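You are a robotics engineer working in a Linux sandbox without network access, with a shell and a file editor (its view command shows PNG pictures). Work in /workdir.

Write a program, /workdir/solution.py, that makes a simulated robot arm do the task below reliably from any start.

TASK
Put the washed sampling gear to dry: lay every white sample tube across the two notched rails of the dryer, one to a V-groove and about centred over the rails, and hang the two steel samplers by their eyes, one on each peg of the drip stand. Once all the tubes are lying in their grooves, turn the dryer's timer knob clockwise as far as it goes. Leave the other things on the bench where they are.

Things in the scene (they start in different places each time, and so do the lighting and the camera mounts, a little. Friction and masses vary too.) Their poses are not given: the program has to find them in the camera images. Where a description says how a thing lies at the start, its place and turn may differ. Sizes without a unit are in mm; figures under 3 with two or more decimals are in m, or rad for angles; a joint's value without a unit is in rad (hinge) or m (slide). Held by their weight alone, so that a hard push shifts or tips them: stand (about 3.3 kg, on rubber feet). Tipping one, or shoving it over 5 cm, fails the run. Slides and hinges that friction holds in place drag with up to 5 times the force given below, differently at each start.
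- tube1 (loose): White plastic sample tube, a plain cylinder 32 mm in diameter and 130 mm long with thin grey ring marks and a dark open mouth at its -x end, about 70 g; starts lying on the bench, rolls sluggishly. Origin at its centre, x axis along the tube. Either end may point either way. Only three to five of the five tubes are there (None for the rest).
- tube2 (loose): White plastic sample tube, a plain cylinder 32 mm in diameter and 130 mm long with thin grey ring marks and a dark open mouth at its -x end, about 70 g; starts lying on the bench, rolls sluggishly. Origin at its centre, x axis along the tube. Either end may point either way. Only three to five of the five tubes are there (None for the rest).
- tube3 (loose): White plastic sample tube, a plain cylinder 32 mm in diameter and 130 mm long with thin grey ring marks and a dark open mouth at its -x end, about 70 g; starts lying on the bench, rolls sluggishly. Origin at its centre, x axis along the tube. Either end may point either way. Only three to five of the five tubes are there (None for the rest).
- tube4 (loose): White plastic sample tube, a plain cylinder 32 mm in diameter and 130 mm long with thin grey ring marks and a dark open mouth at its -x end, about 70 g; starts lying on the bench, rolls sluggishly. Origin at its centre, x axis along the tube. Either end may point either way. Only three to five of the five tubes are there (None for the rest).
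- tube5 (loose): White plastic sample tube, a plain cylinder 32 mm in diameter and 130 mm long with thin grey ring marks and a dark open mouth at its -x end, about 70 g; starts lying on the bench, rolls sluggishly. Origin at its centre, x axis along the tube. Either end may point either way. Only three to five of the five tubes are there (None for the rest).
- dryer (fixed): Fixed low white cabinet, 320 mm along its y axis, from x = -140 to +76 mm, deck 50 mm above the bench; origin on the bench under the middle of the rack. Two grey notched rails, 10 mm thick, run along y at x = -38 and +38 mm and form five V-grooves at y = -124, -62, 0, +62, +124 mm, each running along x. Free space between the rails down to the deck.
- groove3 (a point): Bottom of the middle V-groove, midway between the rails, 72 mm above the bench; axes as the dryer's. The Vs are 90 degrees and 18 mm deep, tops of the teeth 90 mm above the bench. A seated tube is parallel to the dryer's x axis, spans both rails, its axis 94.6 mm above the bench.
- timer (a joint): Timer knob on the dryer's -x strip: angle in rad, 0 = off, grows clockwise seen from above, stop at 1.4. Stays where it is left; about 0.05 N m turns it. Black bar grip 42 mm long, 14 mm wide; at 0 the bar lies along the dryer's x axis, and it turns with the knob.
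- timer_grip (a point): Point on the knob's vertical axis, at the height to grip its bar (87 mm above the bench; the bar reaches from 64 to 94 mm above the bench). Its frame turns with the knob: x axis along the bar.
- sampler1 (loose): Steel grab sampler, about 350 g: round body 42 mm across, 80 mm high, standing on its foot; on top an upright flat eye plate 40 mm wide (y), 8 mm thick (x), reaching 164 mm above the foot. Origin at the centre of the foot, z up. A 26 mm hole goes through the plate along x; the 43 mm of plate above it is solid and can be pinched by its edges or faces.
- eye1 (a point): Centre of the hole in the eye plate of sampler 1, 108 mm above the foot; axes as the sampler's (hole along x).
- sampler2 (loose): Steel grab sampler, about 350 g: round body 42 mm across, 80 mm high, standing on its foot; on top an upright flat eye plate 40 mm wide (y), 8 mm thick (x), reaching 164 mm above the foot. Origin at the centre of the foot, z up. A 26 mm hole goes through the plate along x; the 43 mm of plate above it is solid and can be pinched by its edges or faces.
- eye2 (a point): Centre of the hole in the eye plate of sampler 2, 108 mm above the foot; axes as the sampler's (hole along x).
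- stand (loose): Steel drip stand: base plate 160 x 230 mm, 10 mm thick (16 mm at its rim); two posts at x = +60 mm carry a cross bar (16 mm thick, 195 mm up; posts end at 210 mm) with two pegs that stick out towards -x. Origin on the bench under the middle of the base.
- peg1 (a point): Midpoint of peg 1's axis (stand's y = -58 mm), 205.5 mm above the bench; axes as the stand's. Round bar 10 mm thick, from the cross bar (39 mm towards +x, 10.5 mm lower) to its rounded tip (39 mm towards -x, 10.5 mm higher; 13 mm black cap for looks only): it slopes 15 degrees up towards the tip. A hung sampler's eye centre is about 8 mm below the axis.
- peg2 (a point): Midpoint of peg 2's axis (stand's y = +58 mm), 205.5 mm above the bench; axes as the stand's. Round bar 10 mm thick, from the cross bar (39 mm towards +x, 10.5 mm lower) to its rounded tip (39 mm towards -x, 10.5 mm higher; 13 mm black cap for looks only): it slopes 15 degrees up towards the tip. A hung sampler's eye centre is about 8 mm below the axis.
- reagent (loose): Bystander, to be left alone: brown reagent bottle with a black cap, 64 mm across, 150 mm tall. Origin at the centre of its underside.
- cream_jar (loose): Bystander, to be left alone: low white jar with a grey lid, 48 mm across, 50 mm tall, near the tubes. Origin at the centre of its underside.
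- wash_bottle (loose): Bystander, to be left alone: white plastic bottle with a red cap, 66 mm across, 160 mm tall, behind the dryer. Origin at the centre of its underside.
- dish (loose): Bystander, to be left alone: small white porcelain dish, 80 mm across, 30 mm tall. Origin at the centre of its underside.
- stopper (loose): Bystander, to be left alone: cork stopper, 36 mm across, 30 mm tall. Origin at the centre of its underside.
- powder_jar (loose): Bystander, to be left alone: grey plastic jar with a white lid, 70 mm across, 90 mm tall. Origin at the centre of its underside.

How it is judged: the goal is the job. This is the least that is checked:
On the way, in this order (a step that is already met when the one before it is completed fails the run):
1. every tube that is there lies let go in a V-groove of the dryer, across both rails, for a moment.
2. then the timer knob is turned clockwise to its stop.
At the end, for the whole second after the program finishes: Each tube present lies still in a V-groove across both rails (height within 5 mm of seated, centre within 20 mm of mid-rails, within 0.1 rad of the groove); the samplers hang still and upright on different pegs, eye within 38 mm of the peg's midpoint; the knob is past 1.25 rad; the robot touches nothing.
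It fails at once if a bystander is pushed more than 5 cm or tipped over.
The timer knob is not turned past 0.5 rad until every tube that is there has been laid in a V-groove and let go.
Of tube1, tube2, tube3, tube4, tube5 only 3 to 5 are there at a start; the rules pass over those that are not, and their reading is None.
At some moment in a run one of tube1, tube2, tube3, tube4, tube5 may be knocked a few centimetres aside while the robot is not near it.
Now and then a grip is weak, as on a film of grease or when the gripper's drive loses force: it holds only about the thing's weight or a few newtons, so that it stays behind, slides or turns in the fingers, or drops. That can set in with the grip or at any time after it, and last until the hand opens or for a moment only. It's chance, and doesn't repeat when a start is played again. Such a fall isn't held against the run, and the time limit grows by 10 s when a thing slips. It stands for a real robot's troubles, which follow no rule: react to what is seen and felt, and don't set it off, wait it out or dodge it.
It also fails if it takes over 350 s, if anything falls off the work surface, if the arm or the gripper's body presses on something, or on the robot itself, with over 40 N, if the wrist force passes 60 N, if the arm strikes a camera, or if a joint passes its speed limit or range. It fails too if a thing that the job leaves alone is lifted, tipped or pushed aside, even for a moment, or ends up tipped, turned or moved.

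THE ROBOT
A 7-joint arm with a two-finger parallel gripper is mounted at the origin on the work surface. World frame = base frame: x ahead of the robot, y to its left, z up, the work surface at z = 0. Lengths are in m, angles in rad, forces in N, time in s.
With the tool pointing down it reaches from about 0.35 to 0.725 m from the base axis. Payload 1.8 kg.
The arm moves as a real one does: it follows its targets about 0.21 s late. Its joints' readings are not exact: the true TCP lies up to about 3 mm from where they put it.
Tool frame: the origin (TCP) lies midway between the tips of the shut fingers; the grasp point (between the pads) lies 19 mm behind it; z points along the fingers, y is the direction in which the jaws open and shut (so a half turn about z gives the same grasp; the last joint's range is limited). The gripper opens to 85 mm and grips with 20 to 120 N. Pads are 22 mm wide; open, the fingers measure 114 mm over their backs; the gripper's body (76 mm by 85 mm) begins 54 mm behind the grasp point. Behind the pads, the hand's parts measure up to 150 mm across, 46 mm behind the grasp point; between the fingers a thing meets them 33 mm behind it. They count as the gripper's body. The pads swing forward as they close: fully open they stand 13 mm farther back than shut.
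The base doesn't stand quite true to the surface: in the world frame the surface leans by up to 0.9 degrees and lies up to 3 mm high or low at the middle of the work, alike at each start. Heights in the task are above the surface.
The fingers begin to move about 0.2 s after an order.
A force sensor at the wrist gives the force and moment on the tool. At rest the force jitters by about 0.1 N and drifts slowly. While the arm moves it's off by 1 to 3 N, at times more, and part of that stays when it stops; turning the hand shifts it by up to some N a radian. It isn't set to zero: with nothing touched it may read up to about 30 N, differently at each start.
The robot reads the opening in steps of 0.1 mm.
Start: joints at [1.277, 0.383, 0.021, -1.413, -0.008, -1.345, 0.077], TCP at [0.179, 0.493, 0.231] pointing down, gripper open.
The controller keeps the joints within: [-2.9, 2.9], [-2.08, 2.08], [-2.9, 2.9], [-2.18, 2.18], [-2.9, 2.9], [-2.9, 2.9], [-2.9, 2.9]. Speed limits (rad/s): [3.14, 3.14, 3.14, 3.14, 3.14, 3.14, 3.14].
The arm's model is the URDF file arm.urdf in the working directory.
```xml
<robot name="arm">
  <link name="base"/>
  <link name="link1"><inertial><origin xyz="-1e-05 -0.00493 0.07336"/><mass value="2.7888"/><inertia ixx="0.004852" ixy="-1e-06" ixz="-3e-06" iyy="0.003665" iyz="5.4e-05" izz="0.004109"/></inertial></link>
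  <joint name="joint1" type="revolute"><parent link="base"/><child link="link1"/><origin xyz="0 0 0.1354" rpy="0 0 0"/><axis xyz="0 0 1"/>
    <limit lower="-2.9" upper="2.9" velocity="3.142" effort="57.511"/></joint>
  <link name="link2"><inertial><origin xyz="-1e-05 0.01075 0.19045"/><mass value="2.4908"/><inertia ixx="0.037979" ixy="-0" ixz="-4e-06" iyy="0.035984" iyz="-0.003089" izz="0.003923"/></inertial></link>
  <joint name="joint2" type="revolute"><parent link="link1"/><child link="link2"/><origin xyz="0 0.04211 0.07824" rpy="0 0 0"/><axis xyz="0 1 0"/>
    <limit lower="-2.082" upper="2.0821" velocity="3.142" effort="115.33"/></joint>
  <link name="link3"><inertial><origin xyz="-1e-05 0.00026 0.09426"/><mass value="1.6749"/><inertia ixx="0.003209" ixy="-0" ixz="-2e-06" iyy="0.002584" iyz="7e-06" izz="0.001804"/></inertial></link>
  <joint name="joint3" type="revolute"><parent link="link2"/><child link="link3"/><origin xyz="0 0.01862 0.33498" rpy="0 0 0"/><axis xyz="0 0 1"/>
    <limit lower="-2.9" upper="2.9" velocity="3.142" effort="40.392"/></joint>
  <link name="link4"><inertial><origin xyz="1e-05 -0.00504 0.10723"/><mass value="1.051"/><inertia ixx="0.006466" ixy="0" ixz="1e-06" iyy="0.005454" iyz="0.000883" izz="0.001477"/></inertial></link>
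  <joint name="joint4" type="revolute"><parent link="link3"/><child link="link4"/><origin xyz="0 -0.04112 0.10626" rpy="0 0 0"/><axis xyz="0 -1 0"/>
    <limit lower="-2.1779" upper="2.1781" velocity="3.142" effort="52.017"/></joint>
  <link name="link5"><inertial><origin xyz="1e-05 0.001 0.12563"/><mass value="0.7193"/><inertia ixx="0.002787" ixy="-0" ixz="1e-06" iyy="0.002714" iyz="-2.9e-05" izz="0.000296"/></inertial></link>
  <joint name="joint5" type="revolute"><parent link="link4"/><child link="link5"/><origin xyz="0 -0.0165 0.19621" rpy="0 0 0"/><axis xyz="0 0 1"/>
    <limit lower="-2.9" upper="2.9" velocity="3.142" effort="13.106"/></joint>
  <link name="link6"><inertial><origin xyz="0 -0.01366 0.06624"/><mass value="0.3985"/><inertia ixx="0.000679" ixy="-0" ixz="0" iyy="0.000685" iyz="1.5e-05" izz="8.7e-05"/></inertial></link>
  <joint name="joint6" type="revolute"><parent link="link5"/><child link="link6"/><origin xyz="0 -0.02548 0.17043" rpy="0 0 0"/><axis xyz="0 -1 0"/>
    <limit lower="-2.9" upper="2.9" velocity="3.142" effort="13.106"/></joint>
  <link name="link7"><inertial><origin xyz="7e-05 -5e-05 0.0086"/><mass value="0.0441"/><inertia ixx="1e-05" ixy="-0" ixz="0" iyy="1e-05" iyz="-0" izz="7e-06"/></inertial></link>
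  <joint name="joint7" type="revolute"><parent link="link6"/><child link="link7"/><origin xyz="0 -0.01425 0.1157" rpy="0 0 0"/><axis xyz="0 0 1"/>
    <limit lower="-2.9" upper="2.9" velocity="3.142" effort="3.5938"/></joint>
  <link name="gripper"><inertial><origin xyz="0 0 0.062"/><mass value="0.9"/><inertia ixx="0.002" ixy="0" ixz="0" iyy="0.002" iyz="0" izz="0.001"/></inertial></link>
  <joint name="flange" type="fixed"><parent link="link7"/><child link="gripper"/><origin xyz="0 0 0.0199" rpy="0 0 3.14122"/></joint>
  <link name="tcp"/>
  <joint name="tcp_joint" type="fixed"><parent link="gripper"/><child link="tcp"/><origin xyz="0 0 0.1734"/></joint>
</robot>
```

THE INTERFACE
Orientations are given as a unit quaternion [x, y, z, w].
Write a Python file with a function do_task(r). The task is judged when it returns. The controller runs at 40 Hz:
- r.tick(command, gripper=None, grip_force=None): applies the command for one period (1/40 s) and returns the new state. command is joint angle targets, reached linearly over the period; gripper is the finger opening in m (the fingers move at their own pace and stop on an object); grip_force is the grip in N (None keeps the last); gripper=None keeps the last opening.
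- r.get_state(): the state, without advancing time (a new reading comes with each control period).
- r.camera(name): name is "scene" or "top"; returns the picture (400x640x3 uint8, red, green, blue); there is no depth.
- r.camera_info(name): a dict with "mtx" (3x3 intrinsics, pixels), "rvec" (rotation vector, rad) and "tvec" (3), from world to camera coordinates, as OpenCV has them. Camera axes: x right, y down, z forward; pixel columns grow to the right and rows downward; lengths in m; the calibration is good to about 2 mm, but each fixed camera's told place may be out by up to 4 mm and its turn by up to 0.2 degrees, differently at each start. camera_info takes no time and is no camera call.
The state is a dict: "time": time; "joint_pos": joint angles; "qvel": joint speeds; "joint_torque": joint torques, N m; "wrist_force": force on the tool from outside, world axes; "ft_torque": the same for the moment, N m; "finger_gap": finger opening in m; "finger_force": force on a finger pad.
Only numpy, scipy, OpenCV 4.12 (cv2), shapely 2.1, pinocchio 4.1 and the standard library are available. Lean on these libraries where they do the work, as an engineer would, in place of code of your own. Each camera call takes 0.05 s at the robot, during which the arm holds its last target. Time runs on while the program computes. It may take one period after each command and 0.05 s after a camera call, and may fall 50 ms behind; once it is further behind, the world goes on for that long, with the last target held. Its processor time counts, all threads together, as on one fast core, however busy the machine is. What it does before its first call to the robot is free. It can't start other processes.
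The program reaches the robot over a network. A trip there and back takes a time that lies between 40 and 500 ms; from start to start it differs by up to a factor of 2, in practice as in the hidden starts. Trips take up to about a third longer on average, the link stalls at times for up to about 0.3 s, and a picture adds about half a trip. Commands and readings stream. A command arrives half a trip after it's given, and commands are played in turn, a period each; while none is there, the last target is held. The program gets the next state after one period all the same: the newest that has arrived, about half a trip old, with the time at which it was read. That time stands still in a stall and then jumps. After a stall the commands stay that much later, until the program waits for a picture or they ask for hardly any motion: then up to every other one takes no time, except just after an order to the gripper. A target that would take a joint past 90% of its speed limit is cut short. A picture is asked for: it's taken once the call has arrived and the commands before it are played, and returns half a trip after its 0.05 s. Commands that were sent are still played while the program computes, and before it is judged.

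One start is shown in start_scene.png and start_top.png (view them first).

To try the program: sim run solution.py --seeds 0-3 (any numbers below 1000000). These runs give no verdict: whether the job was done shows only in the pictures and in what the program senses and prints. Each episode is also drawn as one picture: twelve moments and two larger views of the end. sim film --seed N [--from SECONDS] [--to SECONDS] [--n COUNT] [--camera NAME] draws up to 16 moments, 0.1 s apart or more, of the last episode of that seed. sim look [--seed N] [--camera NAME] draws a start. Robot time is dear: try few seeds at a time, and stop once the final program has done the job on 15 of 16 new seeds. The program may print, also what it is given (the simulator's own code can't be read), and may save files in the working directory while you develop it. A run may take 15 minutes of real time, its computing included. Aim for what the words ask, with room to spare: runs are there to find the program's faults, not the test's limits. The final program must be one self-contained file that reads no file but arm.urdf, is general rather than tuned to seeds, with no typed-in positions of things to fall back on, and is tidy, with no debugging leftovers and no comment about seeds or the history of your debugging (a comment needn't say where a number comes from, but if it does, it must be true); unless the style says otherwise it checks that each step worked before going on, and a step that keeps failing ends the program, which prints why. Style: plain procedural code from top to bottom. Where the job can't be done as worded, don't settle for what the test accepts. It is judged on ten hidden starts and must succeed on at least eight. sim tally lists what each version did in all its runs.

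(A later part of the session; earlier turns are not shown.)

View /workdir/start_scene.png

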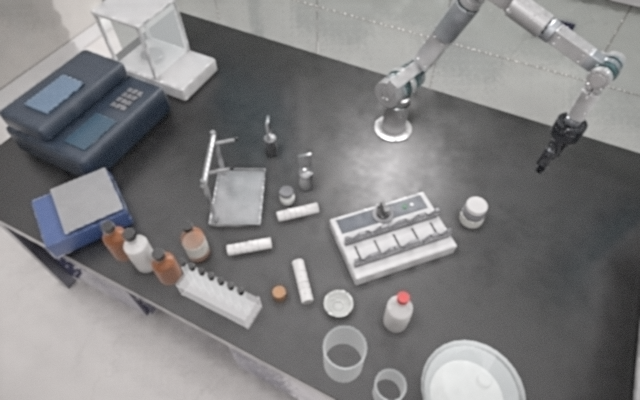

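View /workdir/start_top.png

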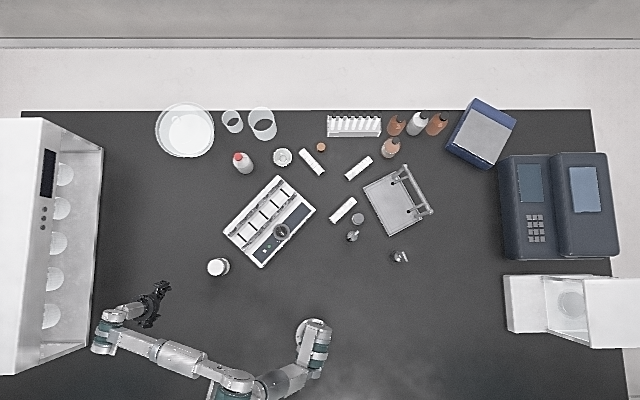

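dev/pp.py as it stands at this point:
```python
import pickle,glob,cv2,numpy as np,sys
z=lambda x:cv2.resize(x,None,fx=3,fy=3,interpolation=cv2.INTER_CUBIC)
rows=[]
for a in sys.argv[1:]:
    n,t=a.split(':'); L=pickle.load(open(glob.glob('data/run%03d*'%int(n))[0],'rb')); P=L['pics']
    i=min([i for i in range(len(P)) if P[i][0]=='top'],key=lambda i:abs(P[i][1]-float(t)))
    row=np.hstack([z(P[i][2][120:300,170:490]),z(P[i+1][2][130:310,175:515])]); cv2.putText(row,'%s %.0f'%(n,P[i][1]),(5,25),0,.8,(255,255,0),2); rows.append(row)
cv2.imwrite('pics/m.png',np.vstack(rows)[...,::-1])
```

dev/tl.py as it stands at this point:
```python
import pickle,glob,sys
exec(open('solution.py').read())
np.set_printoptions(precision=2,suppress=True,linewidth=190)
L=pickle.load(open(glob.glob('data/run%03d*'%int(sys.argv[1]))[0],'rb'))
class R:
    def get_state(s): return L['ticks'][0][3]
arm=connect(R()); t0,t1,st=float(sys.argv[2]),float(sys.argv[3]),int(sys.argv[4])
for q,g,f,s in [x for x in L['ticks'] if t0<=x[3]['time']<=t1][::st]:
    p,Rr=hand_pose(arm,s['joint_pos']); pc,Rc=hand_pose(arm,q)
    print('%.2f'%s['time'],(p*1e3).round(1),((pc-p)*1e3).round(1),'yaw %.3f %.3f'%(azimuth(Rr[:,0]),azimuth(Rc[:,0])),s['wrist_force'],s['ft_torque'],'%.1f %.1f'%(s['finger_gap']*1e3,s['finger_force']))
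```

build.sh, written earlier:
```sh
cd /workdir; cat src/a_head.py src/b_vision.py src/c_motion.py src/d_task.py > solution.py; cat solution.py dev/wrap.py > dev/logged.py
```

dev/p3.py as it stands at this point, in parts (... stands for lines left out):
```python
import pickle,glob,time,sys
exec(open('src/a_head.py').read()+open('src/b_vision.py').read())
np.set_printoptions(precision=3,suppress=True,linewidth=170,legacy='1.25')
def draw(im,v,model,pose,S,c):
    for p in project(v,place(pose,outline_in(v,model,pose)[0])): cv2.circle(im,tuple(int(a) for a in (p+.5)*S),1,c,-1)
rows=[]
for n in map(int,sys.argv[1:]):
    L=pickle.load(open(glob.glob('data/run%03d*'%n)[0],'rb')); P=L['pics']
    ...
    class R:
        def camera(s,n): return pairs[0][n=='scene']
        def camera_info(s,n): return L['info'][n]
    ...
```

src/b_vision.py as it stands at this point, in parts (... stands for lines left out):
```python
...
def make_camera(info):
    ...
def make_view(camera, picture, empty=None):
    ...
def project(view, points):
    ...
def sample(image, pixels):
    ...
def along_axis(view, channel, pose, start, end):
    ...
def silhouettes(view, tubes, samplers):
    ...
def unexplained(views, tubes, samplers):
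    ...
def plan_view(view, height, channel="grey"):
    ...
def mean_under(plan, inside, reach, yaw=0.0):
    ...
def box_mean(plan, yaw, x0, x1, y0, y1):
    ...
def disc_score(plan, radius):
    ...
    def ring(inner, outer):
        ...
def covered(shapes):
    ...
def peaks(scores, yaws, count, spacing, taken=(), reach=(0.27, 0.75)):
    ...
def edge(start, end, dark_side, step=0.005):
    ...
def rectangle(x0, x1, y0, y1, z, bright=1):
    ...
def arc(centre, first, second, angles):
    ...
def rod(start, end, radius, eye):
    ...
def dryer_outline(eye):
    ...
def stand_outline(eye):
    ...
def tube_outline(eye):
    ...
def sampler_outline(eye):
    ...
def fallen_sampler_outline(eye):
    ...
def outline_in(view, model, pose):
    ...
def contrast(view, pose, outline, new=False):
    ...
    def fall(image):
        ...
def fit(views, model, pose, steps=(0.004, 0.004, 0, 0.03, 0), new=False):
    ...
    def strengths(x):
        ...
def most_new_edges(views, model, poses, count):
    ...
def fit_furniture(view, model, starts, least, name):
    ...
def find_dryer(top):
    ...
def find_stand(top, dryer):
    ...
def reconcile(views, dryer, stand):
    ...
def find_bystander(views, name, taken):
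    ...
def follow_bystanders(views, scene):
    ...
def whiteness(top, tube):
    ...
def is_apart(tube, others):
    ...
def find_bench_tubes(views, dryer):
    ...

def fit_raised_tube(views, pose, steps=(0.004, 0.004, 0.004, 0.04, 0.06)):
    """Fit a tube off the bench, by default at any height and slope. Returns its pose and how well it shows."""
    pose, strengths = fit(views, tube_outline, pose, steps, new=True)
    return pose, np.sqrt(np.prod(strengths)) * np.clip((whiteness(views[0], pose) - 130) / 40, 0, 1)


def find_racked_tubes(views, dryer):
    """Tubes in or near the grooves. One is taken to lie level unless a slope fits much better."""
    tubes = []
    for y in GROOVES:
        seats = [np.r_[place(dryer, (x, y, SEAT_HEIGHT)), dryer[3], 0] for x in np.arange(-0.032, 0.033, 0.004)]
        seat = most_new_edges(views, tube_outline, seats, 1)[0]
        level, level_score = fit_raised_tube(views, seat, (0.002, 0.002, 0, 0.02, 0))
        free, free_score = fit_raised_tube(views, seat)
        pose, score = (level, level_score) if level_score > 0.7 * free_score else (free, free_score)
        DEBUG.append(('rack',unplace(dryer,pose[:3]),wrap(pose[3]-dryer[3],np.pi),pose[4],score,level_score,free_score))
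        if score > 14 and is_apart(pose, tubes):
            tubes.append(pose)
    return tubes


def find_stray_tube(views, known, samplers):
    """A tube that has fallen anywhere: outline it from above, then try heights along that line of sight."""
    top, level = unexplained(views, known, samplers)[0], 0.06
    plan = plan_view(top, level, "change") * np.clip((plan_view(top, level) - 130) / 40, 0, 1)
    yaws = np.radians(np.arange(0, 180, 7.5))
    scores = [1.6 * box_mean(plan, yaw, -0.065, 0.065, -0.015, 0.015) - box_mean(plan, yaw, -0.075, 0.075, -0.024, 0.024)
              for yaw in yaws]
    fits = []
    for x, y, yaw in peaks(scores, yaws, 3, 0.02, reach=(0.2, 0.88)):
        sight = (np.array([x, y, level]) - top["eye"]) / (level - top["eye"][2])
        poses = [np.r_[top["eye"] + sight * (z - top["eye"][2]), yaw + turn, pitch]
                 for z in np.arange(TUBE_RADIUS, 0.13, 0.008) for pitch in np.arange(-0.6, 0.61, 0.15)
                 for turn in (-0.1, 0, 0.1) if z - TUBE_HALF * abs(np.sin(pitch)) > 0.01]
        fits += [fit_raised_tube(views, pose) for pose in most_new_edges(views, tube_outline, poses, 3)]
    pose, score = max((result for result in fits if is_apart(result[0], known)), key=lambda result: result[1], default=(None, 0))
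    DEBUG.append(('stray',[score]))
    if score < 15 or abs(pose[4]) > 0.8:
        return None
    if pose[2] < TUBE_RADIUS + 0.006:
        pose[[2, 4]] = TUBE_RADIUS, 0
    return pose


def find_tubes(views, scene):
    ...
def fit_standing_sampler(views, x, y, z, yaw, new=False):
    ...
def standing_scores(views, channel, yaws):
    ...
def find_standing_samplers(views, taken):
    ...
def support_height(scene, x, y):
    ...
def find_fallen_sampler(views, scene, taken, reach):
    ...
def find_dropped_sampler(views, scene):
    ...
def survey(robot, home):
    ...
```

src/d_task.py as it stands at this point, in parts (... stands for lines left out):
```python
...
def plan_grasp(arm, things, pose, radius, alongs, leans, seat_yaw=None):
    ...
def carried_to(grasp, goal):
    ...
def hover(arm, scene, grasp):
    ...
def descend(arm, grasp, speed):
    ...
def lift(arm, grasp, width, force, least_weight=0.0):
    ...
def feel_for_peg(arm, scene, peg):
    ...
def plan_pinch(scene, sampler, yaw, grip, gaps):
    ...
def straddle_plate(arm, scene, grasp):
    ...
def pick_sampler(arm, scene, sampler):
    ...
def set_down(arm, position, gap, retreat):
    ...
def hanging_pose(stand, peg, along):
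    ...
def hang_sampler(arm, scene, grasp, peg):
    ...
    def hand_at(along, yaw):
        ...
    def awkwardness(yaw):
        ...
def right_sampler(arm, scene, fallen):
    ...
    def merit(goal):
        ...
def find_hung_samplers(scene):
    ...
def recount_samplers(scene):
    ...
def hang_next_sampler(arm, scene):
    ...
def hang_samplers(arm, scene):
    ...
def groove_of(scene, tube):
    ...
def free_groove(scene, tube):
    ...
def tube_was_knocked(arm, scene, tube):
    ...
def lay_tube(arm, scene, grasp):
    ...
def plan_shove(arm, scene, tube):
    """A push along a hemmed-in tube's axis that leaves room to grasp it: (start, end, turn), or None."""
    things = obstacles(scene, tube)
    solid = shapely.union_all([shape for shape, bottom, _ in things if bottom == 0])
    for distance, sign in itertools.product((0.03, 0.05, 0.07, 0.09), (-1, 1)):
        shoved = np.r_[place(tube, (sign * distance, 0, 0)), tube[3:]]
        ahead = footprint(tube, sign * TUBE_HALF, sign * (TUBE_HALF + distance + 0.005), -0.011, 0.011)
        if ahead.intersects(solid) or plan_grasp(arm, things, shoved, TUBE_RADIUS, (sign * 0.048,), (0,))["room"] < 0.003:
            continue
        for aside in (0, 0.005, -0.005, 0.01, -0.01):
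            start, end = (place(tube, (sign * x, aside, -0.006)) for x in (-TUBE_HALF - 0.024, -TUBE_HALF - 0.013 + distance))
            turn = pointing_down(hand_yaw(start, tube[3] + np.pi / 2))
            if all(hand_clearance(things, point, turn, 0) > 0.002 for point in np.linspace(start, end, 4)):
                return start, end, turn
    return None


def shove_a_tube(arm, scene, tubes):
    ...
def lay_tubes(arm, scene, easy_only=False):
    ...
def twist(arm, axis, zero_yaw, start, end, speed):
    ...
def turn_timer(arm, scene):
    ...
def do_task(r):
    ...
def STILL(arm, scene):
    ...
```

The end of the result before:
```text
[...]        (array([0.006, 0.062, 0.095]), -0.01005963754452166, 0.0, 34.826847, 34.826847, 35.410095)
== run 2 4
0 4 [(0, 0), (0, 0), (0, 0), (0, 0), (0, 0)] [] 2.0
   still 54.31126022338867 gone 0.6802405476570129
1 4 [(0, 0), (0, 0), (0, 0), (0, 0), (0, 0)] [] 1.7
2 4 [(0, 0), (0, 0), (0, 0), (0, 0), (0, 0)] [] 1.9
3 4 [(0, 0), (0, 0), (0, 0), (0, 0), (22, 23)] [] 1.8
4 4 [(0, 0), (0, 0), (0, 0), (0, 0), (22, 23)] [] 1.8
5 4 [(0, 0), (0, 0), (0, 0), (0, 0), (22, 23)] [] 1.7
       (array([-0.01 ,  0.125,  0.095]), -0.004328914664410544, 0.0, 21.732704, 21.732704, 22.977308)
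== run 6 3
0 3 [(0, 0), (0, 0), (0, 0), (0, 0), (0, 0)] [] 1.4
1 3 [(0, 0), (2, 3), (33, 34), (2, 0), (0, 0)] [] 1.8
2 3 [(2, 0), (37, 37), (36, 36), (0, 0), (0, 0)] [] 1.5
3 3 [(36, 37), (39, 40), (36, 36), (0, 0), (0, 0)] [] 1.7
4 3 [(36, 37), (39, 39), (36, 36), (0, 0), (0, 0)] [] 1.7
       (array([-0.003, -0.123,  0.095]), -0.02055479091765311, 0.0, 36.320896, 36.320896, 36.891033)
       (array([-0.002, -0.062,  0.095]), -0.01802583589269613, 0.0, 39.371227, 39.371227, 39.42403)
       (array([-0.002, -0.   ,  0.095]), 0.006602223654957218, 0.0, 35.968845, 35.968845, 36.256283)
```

```bash
cd /workdir; python3 - <<'E'
s=open('src/b_vision.py').read()
i=s.index("def find_racked_tubes"); j=s.index("def find_stray_tube")
s=s[:i]+'''def find_racked_tubes(views, dryer):
    """The tubes that lie level in a groove, across both rails."""
    tubes = []
    for groove in GROOVES:
        seats = [np.r_[place(dryer, (x, groove, SEAT_HEIGHT)), dryer[3], 0] for x in np.arange(-0.032, 0.033, 0.004)]
        seat = most_new_edges(views, tube_outline, seats, 1)[0]
        pose, score = fit_raised_tube(views, seat, (0.002, 0.002, 0, 0.02, 0))
        x, y, _ = unplace(dryer, pose[:3])
        DEBUG.append(('rack',unplace(dryer,pose[:3]),wrap(pose[3]-dryer[3],np.pi),pose[4],score,score,0))
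        in_groove = abs(x) < 0.028 and abs(y - groove) < 0.007 and abs(pose[3] - dryer[3]) < 0.1
        if in_groove and score > 14 and score > 0.7 * fit_raised_tube(views, pose)[1]:
            tubes.append(pose)
    return tubes


'''+s[j:]
open('src/b_vision.py','w').write(s)
s=open('src/d_task.py').read()
s=s.replace('''        for aside in (0, 0.005, -0.005, 0.01, -0.01):
''','''        for roll, aside in itertools.product((0, 0.3, -0.3), (0, 0.005, -0.005, 0.01, -0.01)):
''').replace('''            turn = pointing_down(hand_yaw(start, tube[3] + np.pi / 2))
            if all(hand_clearance(things, point, turn, 0) > 0.002 for point in np.linspace(start, end, 4)):
''','''            flip = hand_yaw(start, tube[3] + np.pi / 2) - tube[3]
            turn = pin.rpy.rpyToMatrix(roll, 0.0, tube[3]) @ pointing_down(flip)
            if all(hand_clearance(things, point, turn, 0) > 0.002 and is_comfortable(arm, point, turn)
                   for point in np.linspace(start, end, 4)):
''')
s=s.replace('''        for aside in''','''        for aside in''')
open('src/d_task.py','w').write(s)
E
sh dev/build.sh; export OMP_NUM_THREADS=1; python3 dev/p3.py 8 3 > /tmp/a & python3 dev/p5.py | tail -6; wait; grep -v sam /tmp/a;  time sim run dev/logged.py --seeds 9-12
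```

```text
[0.557 0.229 0.016 0.747 0.   ] {'room': -0.020000000000000073, 'along': 0.0, 'lean': 0, 'gap': 0.044} (array([0.625, 0.286, 0.01 ]), array([0.551, 0.217, 0.01 ]), array([[ 0.649, -0.734, -0.201],
       [-0.701, -0.68 ,  0.217],
       [-0.296,  0.   , -0.955]]))
[ 0.445 -0.321  0.016  6.965  0.   ] {'room': -0.007999999999999957, 'along': 0.0, 'lean': 0, 'gap': 0.06} (array([ 0.511, -0.261,  0.01 ]), array([ 0.432, -0.325,  0.01 ]), array([[ 0.63 , -0.776,  0.   ],
       [-0.776, -0.63 ,  0.   ],
       [ 0.   ,  0.   , -1.   ]]))
== run 8 5
0 5 [(0, 0), (0, 0), (0, 0), (0, 0), (0, 0)] [] 1.4
1 5 [(0, 0), (0, 0), (0, 0), (0, 0), (28, 0)] [] 1.5
2 5 [(0, 0), (0, 0), (0, 0), (4, 0), (28, 0)] [] 1.3
3 5 [(0, 0), (0, 0), (0, 0), (33, 0), (29, 0)] [] 1.4
4 5 [(0, 0), (14, 0), (36, 0), (34, 0), (29, 0)] [] 1.5
5 5 [(2, 0), (32, 0), (38, 0), (34, 0), (29, 0)] [] 1.9
6 5 [(32, 0), (34, 0), (38, 0), (34, 0), (29, 0)] [] 1.6
7 5 [(32, 0), (34, 0), (38, 0), (34, 0), (29, 0)] [] 1.7
       (array([-0.002, -0.124,  0.095]), -0.003965161621826807, 0.0, 32.029472, 32.029472, 0)
       (array([-0.001, -0.062,  0.095]), -0.0028003066689783473, 0.0, 33.89332, 33.89332, 0)
       (array([0.   , 0.001, 0.095]), -0.016418704160527042, 0.0, 37.539913, 37.539913, 0)
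       (array([-0.   ,  0.062,  0.095]), -0.013783711108557473, 0.0, 34.233173, 34.233173, 0)
       (array([0.005, 0.124, 0.095]), -0.0004899071441577529, 0.0, 28.991907, 28.991907, 0)
== run 3 5
0 5 [(0, 0), (0, 0), (0, 0), (0, 0), (0, 0)] [] 1.4
   still 5.320334815979004 gone 1.2560943126678468
1 5 [(0, 0), (0, 0), (0, 0), (0, 0), (0, 0)] [] 1.4
2 5 [(0, 0), (0, 0), (0, 0), (0, 0), (0, 0)] [] 1.2
3 5 [(0, 0), (0, 0), (0, 0), (20, 0), (1, 0)] [[28.250055]] 2.9
4 5 [(0, 0), (33, 0), (0, 0), (20, 0), (0, 0)] [[28.065596]] 4.0
5 5 [(0, 0), (33, 0), (1, 0), (20, 0), (2, 0)] [[28.133583]] 4.2
       (array([ 0.016, -0.061,  0.095]), 0.003881599524335755, 0.0, 32.71721, 32.71721, 0)
       (array([-0.062,  0.062,  0.095]), 0.07944458642971997, 0.0, 20.308325, 20.308325, 0)
seed 9: ran (185.06 s, 6.14 s of it while the program computed)
  peaks (forces smoothed over 0.04 s; joint_speed as a share of its limit): {'wrist_N': 8.42, 'joint_speed': 0.59}
  printed:
    2.5 racked []
    2.5 tube [ 0.7015 -0.1622  0.016   0.3315  0.    ] {'room': 0.01, 'gap': 0.052000000000000005, 'along': np.float64(-0.008), 'lean': 0} 0.124
    6.0 knock area 0.0
    10.1 lift 0.030562 40.278364419937134 None
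    17.7 touch None 40.10534405708313
    21.8 racked [([0.0, 0.125, 0.095], 0.0)]
    21.8 tube [0.6486 0.0164 0.016  1.4397 0.    ] {'room': 0.012, 'gap': 0.06, 'along': np.float64(0.0), 'lean': 0} 0.062
    25.0 knock area 0.0
    29.3 lift 0.030562 39.88423705101013 None
    36.0 touch None 16.953725516796112
    40.1 racked [([-0.001, 0.062, 0.095], 0.0), ([0.0, 0.124, 0.095], 0.0)]
    40.1 tube [ 0.6336 -0.1116  0.016   0.2037  0.    ] {'room': 0.012, 'gap': 0.06, 'along': np.float64(0.0), 'lean': 0} 0.0
    43.5 knock area 0.0
    47.7 lift 0.030562 39.99779284000397 None
    54.7 touch None 39.92244780063629
    59.1 racked [([-0.001, -0.0, 0.095], 0.0), ([-0.001, 0.061, 0.095], 0.0), ([0.0, 0.124, 0.095], 0.0)]
    59.1 tube [0.5641 0.0073 0.016  1.514  0.    ] {'room': 0.012, 'gap': 0.06, 'along': np.float64(0.0), 'lean': 0} -0.062
    62.2 knock area 0.0
    66.4 lift 0.030562 40.01097500324249 None
    72.5 touch None 39.70612585544586
    77.3 racked [([0.001, -0.062, 0.095], 0.0), ([-0.001, -0.0, 0.095], 0.0), ([-0.001, 0.061, 0.095], 0.0), ([0.0, 0.125, 0.095], 0.0)]
    77.3 tube [ 0.4148 -0.0443  0.016   2.5862  0.    ] {'room': 0.012, 'gap': 0.06, 'along': np.float64(0.0), 'lean': 0} -0.124
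    80.3 knock area 0.0
    84.5 lift 0.030562 39.57901060581207 None
    92.0 touch None 39.58499193191528
    96.7 racked [([0.002, -0.124, 0.095], 0.0), ([0.001, -0.062, 0.095], 0.0), ([-0.001, -0.0, 0.095], 0.0), ([-0.001, 0.061, 0.095], 0.0), ([0.0, 0.125, 0.095], 0.0)]
    96.8 refit [(array([ 0.3489, -0.4009,  0.    ,  1.2346,  0.    ]), np.float64(70.09866981506347)), (array([ 0.347 , -0.2395,  0.    ,  2.6305,  0.    ]), np.float64(67.38435516357421))]
    108.5 peg shift -0.00309653779032697 0.00011936267680399265
    109.2 sampler [ 0.3489 -0.4009  0.      1.2346  0.    ] 0.006 0.04
    116.5 edges 0.006 0.066
    123.4 lift 0.038821999999999995 80.5015754699707 2.4766323994602004
    133.0 seat [ 0.0001 -0.0004 -0.0069] 80.57911276817322
    134.5 sampler [ 0.347  -0.2395  0.      2.6305  0.    ] 0.006 0.04
    143.3 edges 0.006 0.066
    150.2 lift 0.038821999999999995 80.60649275779724 4.131417845392386
    159.7 seat [ 0.0002 -0.001  -0.0069] 80.76395273208618
    166.0 refit []
    166.0 hangs -0.058 [ 0.0494 -0.0557  0.0865] [25.6873 17.7249]
    166.0 hangs 0.058 [0.0506 0.0587 0.083 ] [26.1342  9.4373]
    166.9 still [1.340000033378601, 1.090000033378601, 0.7900000214576721]
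    166.9 racked [([0.003, -0.124, 0.095], 0.0), ([0.001, -0.062, 0.095], 0.0), ([-0.001, -0.0, 0.095], 0.0), ([-0.001, 0.061, 0.095], 0.0), ([0.0, 0.124, 0.095], 0.0)]
    172.8 knob 0.013333999999999999 [ 0.0013 -0.0012  0.0003]
    177.4 knob 1.422748608037569 0.013333999999999999 0.5947662905446341 0.30340047838649553 [ 0.0018 -0.0044  0.0002]
    182.7 racked [([0.003, -0.124, 0.095], 0.0), ([0.001, -0.062, 0.095], 0.0), ([-0.001, -0.0, 0.095], 0.0), ([-0.001, 0.061, 0.095], 0.0), ([0.0, 0.124, 0.095], 0.0)]
    182.7 hangs -0.058 [ 0.0494 -0.0556  0.0865] [25.686 17.711]
    182.8 hangs 0.058 [0.0502 0.0593 0.0836] [25.159  10.0593]
    183.6 still [1.2799999713897705, 1.1200000047683716, 0.8299999833106995]
    183.6 done: the samplers hang, the tubes lie in their grooves and the timer is at its stop
    data/run012_21540.pkl
seed 10: ran (176.46 s, 5.46 s of it while the program computed)
  peaks (forces smoothed over 0.04 s; joint_speed as a share of its limit): {'wrist_N': 7.31, 'joint_speed': 0.59}
  printed:
    2.7 racked []
    2.7 tube [0.7094 0.0661 0.016  1.2346 0.    ] {'room': 0.012, 'gap': 0.06, 'along': np.float64(0.0), 'lean': 0} 0.062
    6.2 knock area 0.0
    10.5 lift 0.030562 39.98308718204498 None
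    17.0 touch None 39.902873039245605
    21.6 racked [([-0.003, 0.062, 0.095], 0.0)]
    21.6 tube [0.7097 0.0155 0.016  2.7207 0.    ] {'room': 0.012, 'gap': 0.06, 'along': np.float64(0.0), 'lean': 0} 0.0
    25.0 knock area 0.0
    29.3 lift 0.030562 40.123942494392395 None
    36.6 touch None 40.03433346748352
    41.3 racked [([0.001, 0.001, 0.095], 0.0), ([-0.003, 0.062, 0.095], 0.0)]
    41.3 tube [ 0.6547 -0.0481  0.016   2.0209  0.    ] {'room': 0.012, 'gap': 0.06, 'along': np.float64(0.0), 'lean': 0} -0.062
    44.7 knock area 0.0
    49.2 lift 0.031742 5.276361331343651 None
    49.2 the grip is weak
    54.3 lift 0.030562 40.32660126686096 None
    61.6 touch None 40.112013816833496
    66.5 racked [([-0.002, -0.061, 0.095], 0.0), ([-0.001, 0.001, 0.095], 0.0), ([-0.003, 0.062, 0.095], 0.0)]
    66.5 tube [ 0.6065 -0.2216  0.016   0.2395  0.    ] {'room': 0.012, 'gap': 0.06, 'along': np.float64(0.0), 'lean': 0} -0.124
    70.1 knock area 0.0
    74.4 lift 0.030562 40.276408195495605 None
    81.2 touch None 40.12027680873871
    86.2 racked [([0.001, -0.124, 0.095], 0.0), ([-0.002, -0.062, 0.095], 0.0), ([-0.001, 0.001, 0.095], 0.0), ([-0.003, 0.062, 0.095], 0.0)]
    86.2 refit [(array([ 0.3529, -0.2968,  0.    ,  1.2527,  0.    ]), np.float64(70.45388793945312)), (array([ 0.4725, -0.2645,  0.    ,  2.2582,  0.    ]), np.float64(67.62225112915038))]
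    98.5 peg shift 0.0005999191144406067 0.00013249142212124268
    99.2 sampler [ 0.4725 -0.2645  0.      2.2582  0.    ] 0.006 0.04
    107.1 edges 0.006 0.066
    114.1 lift 0.038821999999999995 80.57169556617737 3.4107715005107506
    122.6 seat [ 0.0005 -0.001  -0.0027] 82.18632459640503
    124.0 sampler [ 0.3529 -0.2968  0.      1.2527  0.    ] 0.006 0.04
    133.4 edges 0.006 0.066
    140.6 lift 0.038821999999999995 80.62740325927734 3.8076189558526625
    149.8 seat [-0.     -0.0011 -0.0065] 80.7373058795929
    156.2 refit []
    156.2 hangs -0.058 [ 0.0512 -0.0608  0.0812] [21.3614 26.7325]
    156.2 hangs 0.058 [0.0506 0.0563 0.0824] [23.734  29.8848]
    157.3 still [1.2699999809265137, 1.2000000476837158, 0.8399999737739563]
    157.3 racked [([0.001, -0.124, 0.095], 0.0), ([-0.002, -0.062, 0.095], 0.0), ([-0.001, 0.001, 0.095], 0.0), ([-0.003, 0.062, 0.095], 0.0)]
    163.5 knob 0.013451999999999999 [ 0.0029 -0.0031  0.0003]
    168.1 knob 1.4248489276259715 0.013451999999999999 0.5712304851742012 0.052172960414725016 [ 0.0028 -0.004   0.0002]
    173.9 racked [([0.001, -0.124, 0.095], 0.0), ([-0.002, -0.062, 0.095], 0.0), ([-0.001, 0.001, 0.095], 0.0), ([-0.003, 0.062, 0.095], 0.0)]
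    173.9 hangs -0.058 [ 0.0512 -0.0609  0.0812] [21.3527 26.5416]
    173.9 hangs 0.058 [0.0507 0.0563 0.0822] [23.815  29.7751]
    175.0 still [1.2400000095367432, 1.3200000524520874, 0.800000011920929]
    175.0 done: the samplers hang, the tubes lie in their grooves and the timer is at its stop
    data/run011_19423.pkl
seed 11: ran (123.41 s, 4.42 s of it while the program computed)
  peaks (forces smoothed over 0.04 s; joint_speed as a share of its limit): {'wrist_N': 6.76, 'joint_speed': 0.58}
  printed:
    2.7 racked []
    2.7 tube [ 0.6481 -0.0294  0.016   2.7689  0.    ] {'room': 0.012, 'gap': 0.06, 'along': np.float64(0.0), 'lean': 0} 0.0
    6.2 knock area 0.0
    10.5 lift 0.030562 40.21710991859436 None
    18.7 touch None 40.0410121679306
    23.2 racked [([-0.001, 0.001, 0.095], 0.0)]
    23.2 tube [0.598  0.1261 0.016  0.3973 0.    ] {'room': 0.012, 'gap': 0.06, 'along': np.float64(0.024000000000000007), 'lean': 0} -0.062
    26.3 knock area 0.0
    30.5 lift 0.030562 40.090665221214294 None
    36.0 touch None 39.81500566005707
    40.6 racked [([-0.001, -0.061, 0.095], 0.0), ([0.014, 0.0, 0.095], 0.0)]
    40.6 tube [0.5012 0.364  0.0946 0.8621 0.    ] {'room': np.float64(0.00780797068170579), 'gap': 0.048, 'along': np.float64(0.0), 'lean': 0} 0.0
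    42.9 knock area 0.0
    47.0 lift 0.030562 40.74379205703735 None
    52.1 touch None 40.71501910686493
    56.6 racked [([-0.001, -0.061, 0.095], 0.0), ([-0.002, 0.0, 0.095], 0.0)]
    56.6 tube [ 0.4643 -0.0794  0.016   1.5618  0.    ] {'room': 0.012, 'gap': 0.06, 'along': np.float64(0.0), 'lean': 0} -0.124
    59.8 knock area 0.0
    64.1 lift 0.030562 39.93030488491058 None
    71.6 touch None 39.6141242980957
    76.4 racked [([-0.004, -0.123, 0.095], 0.0), ([-0.001, -0.062, 0.095], 0.0), ([-0.002, 0.001, 0.095], 0.0)]
    76.5 refit [(array([ 0.5218, -0.2098,  0.    ,  0.0015,  0.    ]), np.float64(67.52556381225585)), (array([ 0.3445, -0.401 ,  0.    ,  1.1594,  0.    ]), np.float64(66.27972106933593))]
    88.7 peg shift 0.002167739952596894 0.00012748576555788455
    89.5 sampler [ 0.5218 -0.2098  0.      0.0015  0.    ] 0.006 0.04
    96.2 edges 0.006 0.066
    103.2 lift 0.038821999999999995 80.55742621421814 3.1549792657253324
    113.1 seat [-0.0001 -0.0008 -0.0076] 80.67142367362976
    114.6 sampler [ 0.3445 -0.401   0.      1.1594  0.    ] 0.006 0.04
    121.9 edges -0.007960915370132434 0.066
    121.9 stopped: there is no room to grasp a sampler
    data/run009_4784.pkl
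seed 12: ran (157.6 s, 18.55 s of it while the program computed)
  peaks (forces smoothed over 0.04 s; joint_speed as a share of its limit): {'wrist_N': 4.75, 'joint_speed': 0.53}
  printed:
    2.2 racked []
    2.2 tube [ 0.6617 -0.0809  0.016   1.3875  0.    ] {'room': 0.012, 'gap': 0.06, 'along': np.float64(0.0), 'lean': 0} 0.062
    5.7 knock area 0.0
    10.2 lift 0.031152 20.848990380764008 None
    10.2 the grip is weak
    15.2 lift 0.030562 39.943002462387085 None
    21.2 touch None 39.7298526763916
    26.2 racked [([-0.001, 0.063, 0.095], 0.0), ([-0.157, -0.274, 0.055], 0.01)]
    26.7 tube [ 0.7119 -0.0071  0.0552  1.8692  0.0079] {'room': 0.012, 'gap': 0.06, 'along': np.float64(0.0), 'lean': 0} 0.0
    30.0 knock area 0.0
    33.9 the fingers did not close on the thing
    40.5 racked [([-0.001, 0.063, 0.095], 0.0), ([-0.157, -0.274, 0.055], 0.01)]
    41.1 tube [ 0.7118 -0.007   0.0552  1.8712  0.0062] {'room': 0.012, 'gap': 0.06, 'along': np.float64(0.0), 'lean': 0} 0.0
    44.4 knock area 0.0
    48.2 the fingers did not close on the thing
    54.7 racked [([-0.001, 0.063, 0.095], 0.0), ([-0.157, -0.274, 0.055], 0.01)]
    55.3 tube [ 0.7118 -0.0071  0.0552  1.8716  0.0106] {'room': 0.012, 'gap': 0.06, 'along': np.float64(0.0), 'lean': 0} 0.0
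    58.6 knock area 0.0
    62.5 the fingers did not close on the thing
    69.3 racked [([-0.001, 0.063, 0.095], 0.0), ([-0.157, -0.274, 0.055], 0.01)]
    69.9 tube [ 0.7119 -0.007   0.0551  1.8708  0.0071] {'room': 0.012, 'gap': 0.06, 'along': np.float64(0.0), 'lean': 0} 0.0
    73.4 knock area 0.0
    77.5 the fingers did not close on the thing
    84.5 racked [([-0.001, 0.063, 0.095], 0.0), ([-0.157, -0.274, 0.055], 0.01)]
    85.2 tube [ 0.712  -0.0071  0.0552  1.8682  0.0112] {'room': 0.012, 'gap': 0.06, 'along': np.float64(0.0), 'lean': 0} 0.0
    88.5 knock area 0.0
    92.4 the fingers did not close on the thing
    99.0 racked [([-0.001, 0.063, 0.095], 0.0), ([-0.157, -0.274, 0.055], 0.01)]
    99.6 tube [ 0.7119 -0.0071  0.0553  1.87    0.01  ] {'room': 0.012, 'gap': 0.06, 'along': np.float64(0.0), 'lean': 0} 0.0
    102.9 knock area 0.0
    106.8 the fingers did not close on the thing
    113.4 racked [([-0.001, 0.063, 0.095], 0.0), ([-0.157, -0.274, 0.055], 0.02)]
    114.0 tube [ 0.712  -0.0072  0.0553  1.8693  0.0215] {'room': 0.012, 'gap': 0.06, 'along': np.float64(0.0), 'lean': 0} 0.0
    117.3 knock area 0.0
    121.0 the fingers did not close on the thing
    127.6 racked [([-0.001, 0.063, 0.095], 0.0), ([-0.157, -0.274, 0.055], 0.01)]
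    128.2 tube [ 0.7118 -0.007   0.0553  1.8696  0.0099] {'room': 0.012, 'gap': 0.06, 'along': np.float64(0.0), 'lean': 0} 0.0
    131.5 knock area 0.0
    135.3 the fingers did not close on the thing
    141.9 racked [([-0.001, 0.063, 0.095], 0.0), ([-0.157, -0.274, 0.055], 0.01)]
    142.5 tube [ 0.7119 -0.0072  0.0553  1.8699  0.0124] {'room': 0.012, 'gap': 0.06, 'along': np.float64(0.0), 'lean': 0} 0.0
    145.7 knock area 0.0
    149.5 the fingers did not close on the thing
    156.2 stopped: laying the tubes keeps failing
    data/run010_19146.pkl
seed 9 drawn, picture: /workdir/pics/film_28_9.png
seed 10 drawn, picture: /workdir/pics/film_28_10.png
seed 11 drawn, picture: /workdir/pics/film_28_11.png
seed 12 drawn, picture: /workdir/pics/film_28_12.png
4 run

real	15m7.917s
user	0m0.088s
sys	0m0.021s
```

```bash
cd /workdir; python3 dev/pp.py 10:0 10:25 9:40; python3 dev/tl.py 11 117 123 8;  python3 dev/tl.py 9 115 122 20
```

View /workdir/pics/m.png

```text
117.02 [ 544.4 -385.1  236.5] [ 0.4 -1.4 -0.2] yaw -1.289 -1.289 [6.47 7.6  0.65] [-0.08  0.25 -0.35] 38.6 82.2
117.23 [ 544.3 -385.2  236.6] [ 1.1 -3.  -0.8] yaw -1.289 -1.289 [6.85 7.53 0.93] [-0.07  0.26 -0.34] 38.6 82.2
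117.43 [ 546.2 -384.8  236. ] [-0.3 -5.3 -0.8] yaw -1.287 -1.289 [6.86 8.36 1.24] [ 0.    0.23 -0.35] 38.6 82.2
117.62 [ 545.2 -389.2  235.7] [ 1.3 -2.8 -1. ] yaw -1.290 -1.289 [6.51 7.1  1.42] [-0.12  0.28 -0.34] 38.6 82.2
117.83 [ 545.8 -390.7  235.2] [ 1.1 -3.1 -1. ] yaw -1.289 -1.289 [6.43 7.47 0.59] [-0.1   0.26 -0.34] 38.6 82.2
118.03 [ 546.4 -392.5  234.6] [ 1.1 -3.2 -1. ] yaw -1.289 -1.289 [6.31 7.6  1.43] [-0.11  0.28 -0.35] 38.6 82.2
118.22 [ 547.1 -394.1  234.1] [ 1.  -3.3 -0.9] yaw -1.289 -1.289 [6.47 7.76 0.77] [-0.1   0.26 -0.35] 38.6 82.2
118.42 [ 547.5 -396.   233.6] [ 1.  -3.4 -1. ] yaw -1.289 -1.289 [6.6  7.59 1.14] [-0.09  0.27 -0.35] 38.6 82.2
118.62 [ 548.1 -397.8  233.1] [ 1.  -3.4 -1. ] yaw -1.289 -1.289 [6.65 7.64 0.92] [-0.09  0.26 -0.34] 38.6 82.2
118.83 [ 548.7 -399.8  232.5] [ 1.  -3.3 -0.9] yaw -1.289 -1.289 [6.39 7.36 1.3 ] [-0.09  0.27 -0.34] 38.6 82.2
119.02 [ 549.4 -401.2  232. ] [ 0.8 -3.7 -0.9] yaw -1.289 -1.289 [6.6  7.64 1.42] [-0.08  0.26 -0.34] 38.6 82.2
119.22 [ 549.8 -403.2  231.5] [ 0.9 -3.5 -0.9] yaw -1.289 -1.289 [6.39 7.85 0.73] [-0.11  0.28 -0.35] 38.6 82.2
119.43 [ 550.4 -405.1  230.9] [ 0.8 -3.5 -0.9] yaw -1.289 -1.289 [5.85 7.61 0.87] [-0.1   0.26 -0.35] 38.6 82.2
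119.63 [ 551.  -406.8  230.5] [ 0.2 -1.7 -0.4] yaw -1.289 -1.289 [6.36 7.78 1.07] [-0.09  0.26 -0.35] 38.6 82.2
119.83 [ 551.2 -408.2  230.1] [ 0.4 -1.5 -0.3] yaw -1.289 -1.289 [6.51 7.   1.08] [-0.1   0.27 -0.34] 38.6 82.2
120.03 [ 551.4 -408.3  230.1] [ 1.5 -6.  -1.6] yaw -1.289 -1.289 [6.7  7.59 0.95] [-0.08  0.28 -0.34] 38.6 82.2
120.22 [ 552.2 -410.8  229.4] [ 2.1 -8.  -2.2] yaw -1.289 -1.289 [6.   7.99 0.93] [-0.08  0.27 -0.35] 38.6 82.2
120.43 [ 553.3 -415.3  228.1] [ 2.2 -8.2 -2.2] yaw -1.289 -1.289 [7.05 8.03 0.92] [-0.09  0.26 -0.35] 38.6 82.2
120.62 [ 554.5 -419.7  226.9] [ 2.4 -8.4 -2.2] yaw -1.289 -1.289 [6.75 7.67 0.38] [-0.11  0.27 -0.36] 38.6 82.2
120.81 [ 555.8 -423.8  225.7] [ 2.4 -8.8 -2.4] yaw -1.289 -1.289 [6.88 7.42 0.57] [-0.1   0.27 -0.35] 38.6 82.2
121.03 [ 557.2 -428.8  224.4] [ 2.3 -8.4 -2.3] yaw -1.289 -1.289 [6.21 7.49 0.71] [-0.1   0.26 -0.34] 38.6 82.2
121.22 [ 558.6 -433.3  223.1] [ 2.1 -7.9 -2.1] yaw -1.289 -1.289 [6.52 7.7  1.29] [-0.09  0.26 -0.34] 38.6 82.2
121.41 [ 559.8 -437.5  221.9] [ 0.9 -3.7 -0.9] yaw -1.289 -1.289 [6.4  7.39 0.75] [-0.09  0.26 -0.35] 38.6 82.2
121.62 [ 560.5 -440.8  221. ] [ 0.2 -0.4 -0. ] yaw -1.289 -1.289 [6.86 7.49 0.85] [-0.12  0.28 -0.36] 38.6 82.2
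121.82 [ 560.8 -441.   221. ] [-0.1 -0.2 -1.3] yaw -1.289 -1.289 [6.64 8.06 0.85] [-0.1   0.27 -0.36] 38.6 82.2
122.03 [ 560.9 -441.   221. ] [-0.2 -0.3 -2.4] yaw -1.289 -1.289 [6.95 7.55 0.69] [-0.09  0.25 -0.35] 38.6 82.2
122.22 [ 561.7 -441.6  221. ] [-1.   0.4 -3.6] yaw -1.289 -1.289 [6.94 7.51 1.17] [-0.09  0.25 -0.35] 38.6 82.2
122.42 [ 561.3 -441.5  218.6] [-0.6  0.3 -2.4] yaw -1.289 -1.289 [6.91 7.69 2.25] [-0.08  0.24 -0.34] 38.6 82.2
122.62 [ 561.4 -444.   217.5] [-0.2  1.8  0.8] yaw -1.290 -1.289 [7.94 6.28 5.53] [-0.3   0.02 -0.34] 38.6 82.4
122.83 [ 561.3 -444.   217.3] [-0.1  1.8  1. ] yaw -1.290 -1.289 [8.32 5.96 8.28] [-0.4  -0.11 -0.34] 38.6 82.7
115.02 [ 562.3 -365.2  265.6] [-0.8 -0.3  6.4] yaw -1.462 -1.457 [-3.16  7.25 -1.55] [-0.02 -0.01 -0.  ] 49.3 0.0
115.52 [ 551.7 -369.2  269.7] [-81.  -22.    2.3] yaw -1.392 -1.029 [-3.31  5.83 -1.05] [-0.01 -0.05  0.  ] 40.0 0.0
116.00 [ 434.6 -399.2  272.1] [-82.3  -2.1  -0.1] yaw -0.837 -0.451 [-4.1   5.02 -2.23] [-0.02  0.    0.04] 40.0 0.0
116.51 [ 346.6 -403.6  272.4] [ -2.1   2.6 -28.7] yaw -0.423 -0.411 [-5.52  4.17 -1.47] [-0.04  0.03  0.05] 40.0 0.0
117.02 [ 346.9 -399.7  209. ] [ -2.4  -1.3 -37. ] yaw -0.403 -0.411 [-6.53  5.3  -1.23] [-0.02 -0.01  0.05] 40.0 0.0
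117.49 [ 345.1 -400.7  173.3] [-0.6 -0.3 -1.3] yaw -0.409 -0.411 [-5.18  5.01 -1.93] [-0.03 -0.    0.05] 40.0 0.0
118.00 [ 344.4 -401.2  171.9] [ 0.1  0.2 -8.8] yaw -0.412 -0.411 [-5.71  5.16 -1.59] [-0.03 -0.01  0.05] 40.0 0.0
118.52 [ 344.4 -401.1  159.4] [  0.1   0.1 -11.3] yaw -0.412 -0.411 [-5.29  4.92 -2.35] [-0.03 -0.01  0.05] 40.0 0.0
119.02 [ 344.3 -401.2  144.6] [  0.2   0.2 -10.6] yaw -0.412 -0.411 [-5.55  5.38 -1.94] [-0.03 -0.    0.05] 40.0 0.0
119.51 [ 344.5 -401.1  134.3] [ 0.   0.1 -0.3] yaw -0.412 -0.411 [-4.83  5.01 -2.15] [-0.02 -0.    0.05] 40.0 0.0
120.02 [ 344.4 -401.1  134. ] [ 0.1  0.1 -0. ] yaw -0.412 -0.411 [-5.31  5.04 -2.11] [-0.03 -0.01  0.05] 30.8 0.0
120.52 [ 345.  -400.7  134. ] [-0.5 -0.3 -0. ] yaw -0.424 -0.411 [-5.    4.96 -2.62] [ 0.02 -0.04  0.06] 7.2 48.3
121.02 [ 345.  -400.7  134.1] [-0.5 -0.3 -0.1] yaw -0.424 -0.411 [-5.17  5.52 -0.63] [ 0.04 -0.07  0.04] 7.1 60.9
121.50 [ 344.3 -401.1  133.7] [0.2 0.1 1.3] yaw -0.423 -0.411 [-5.46  4.65 -1.95] [-0.03  0.    0.05] 26.0 0.0
```

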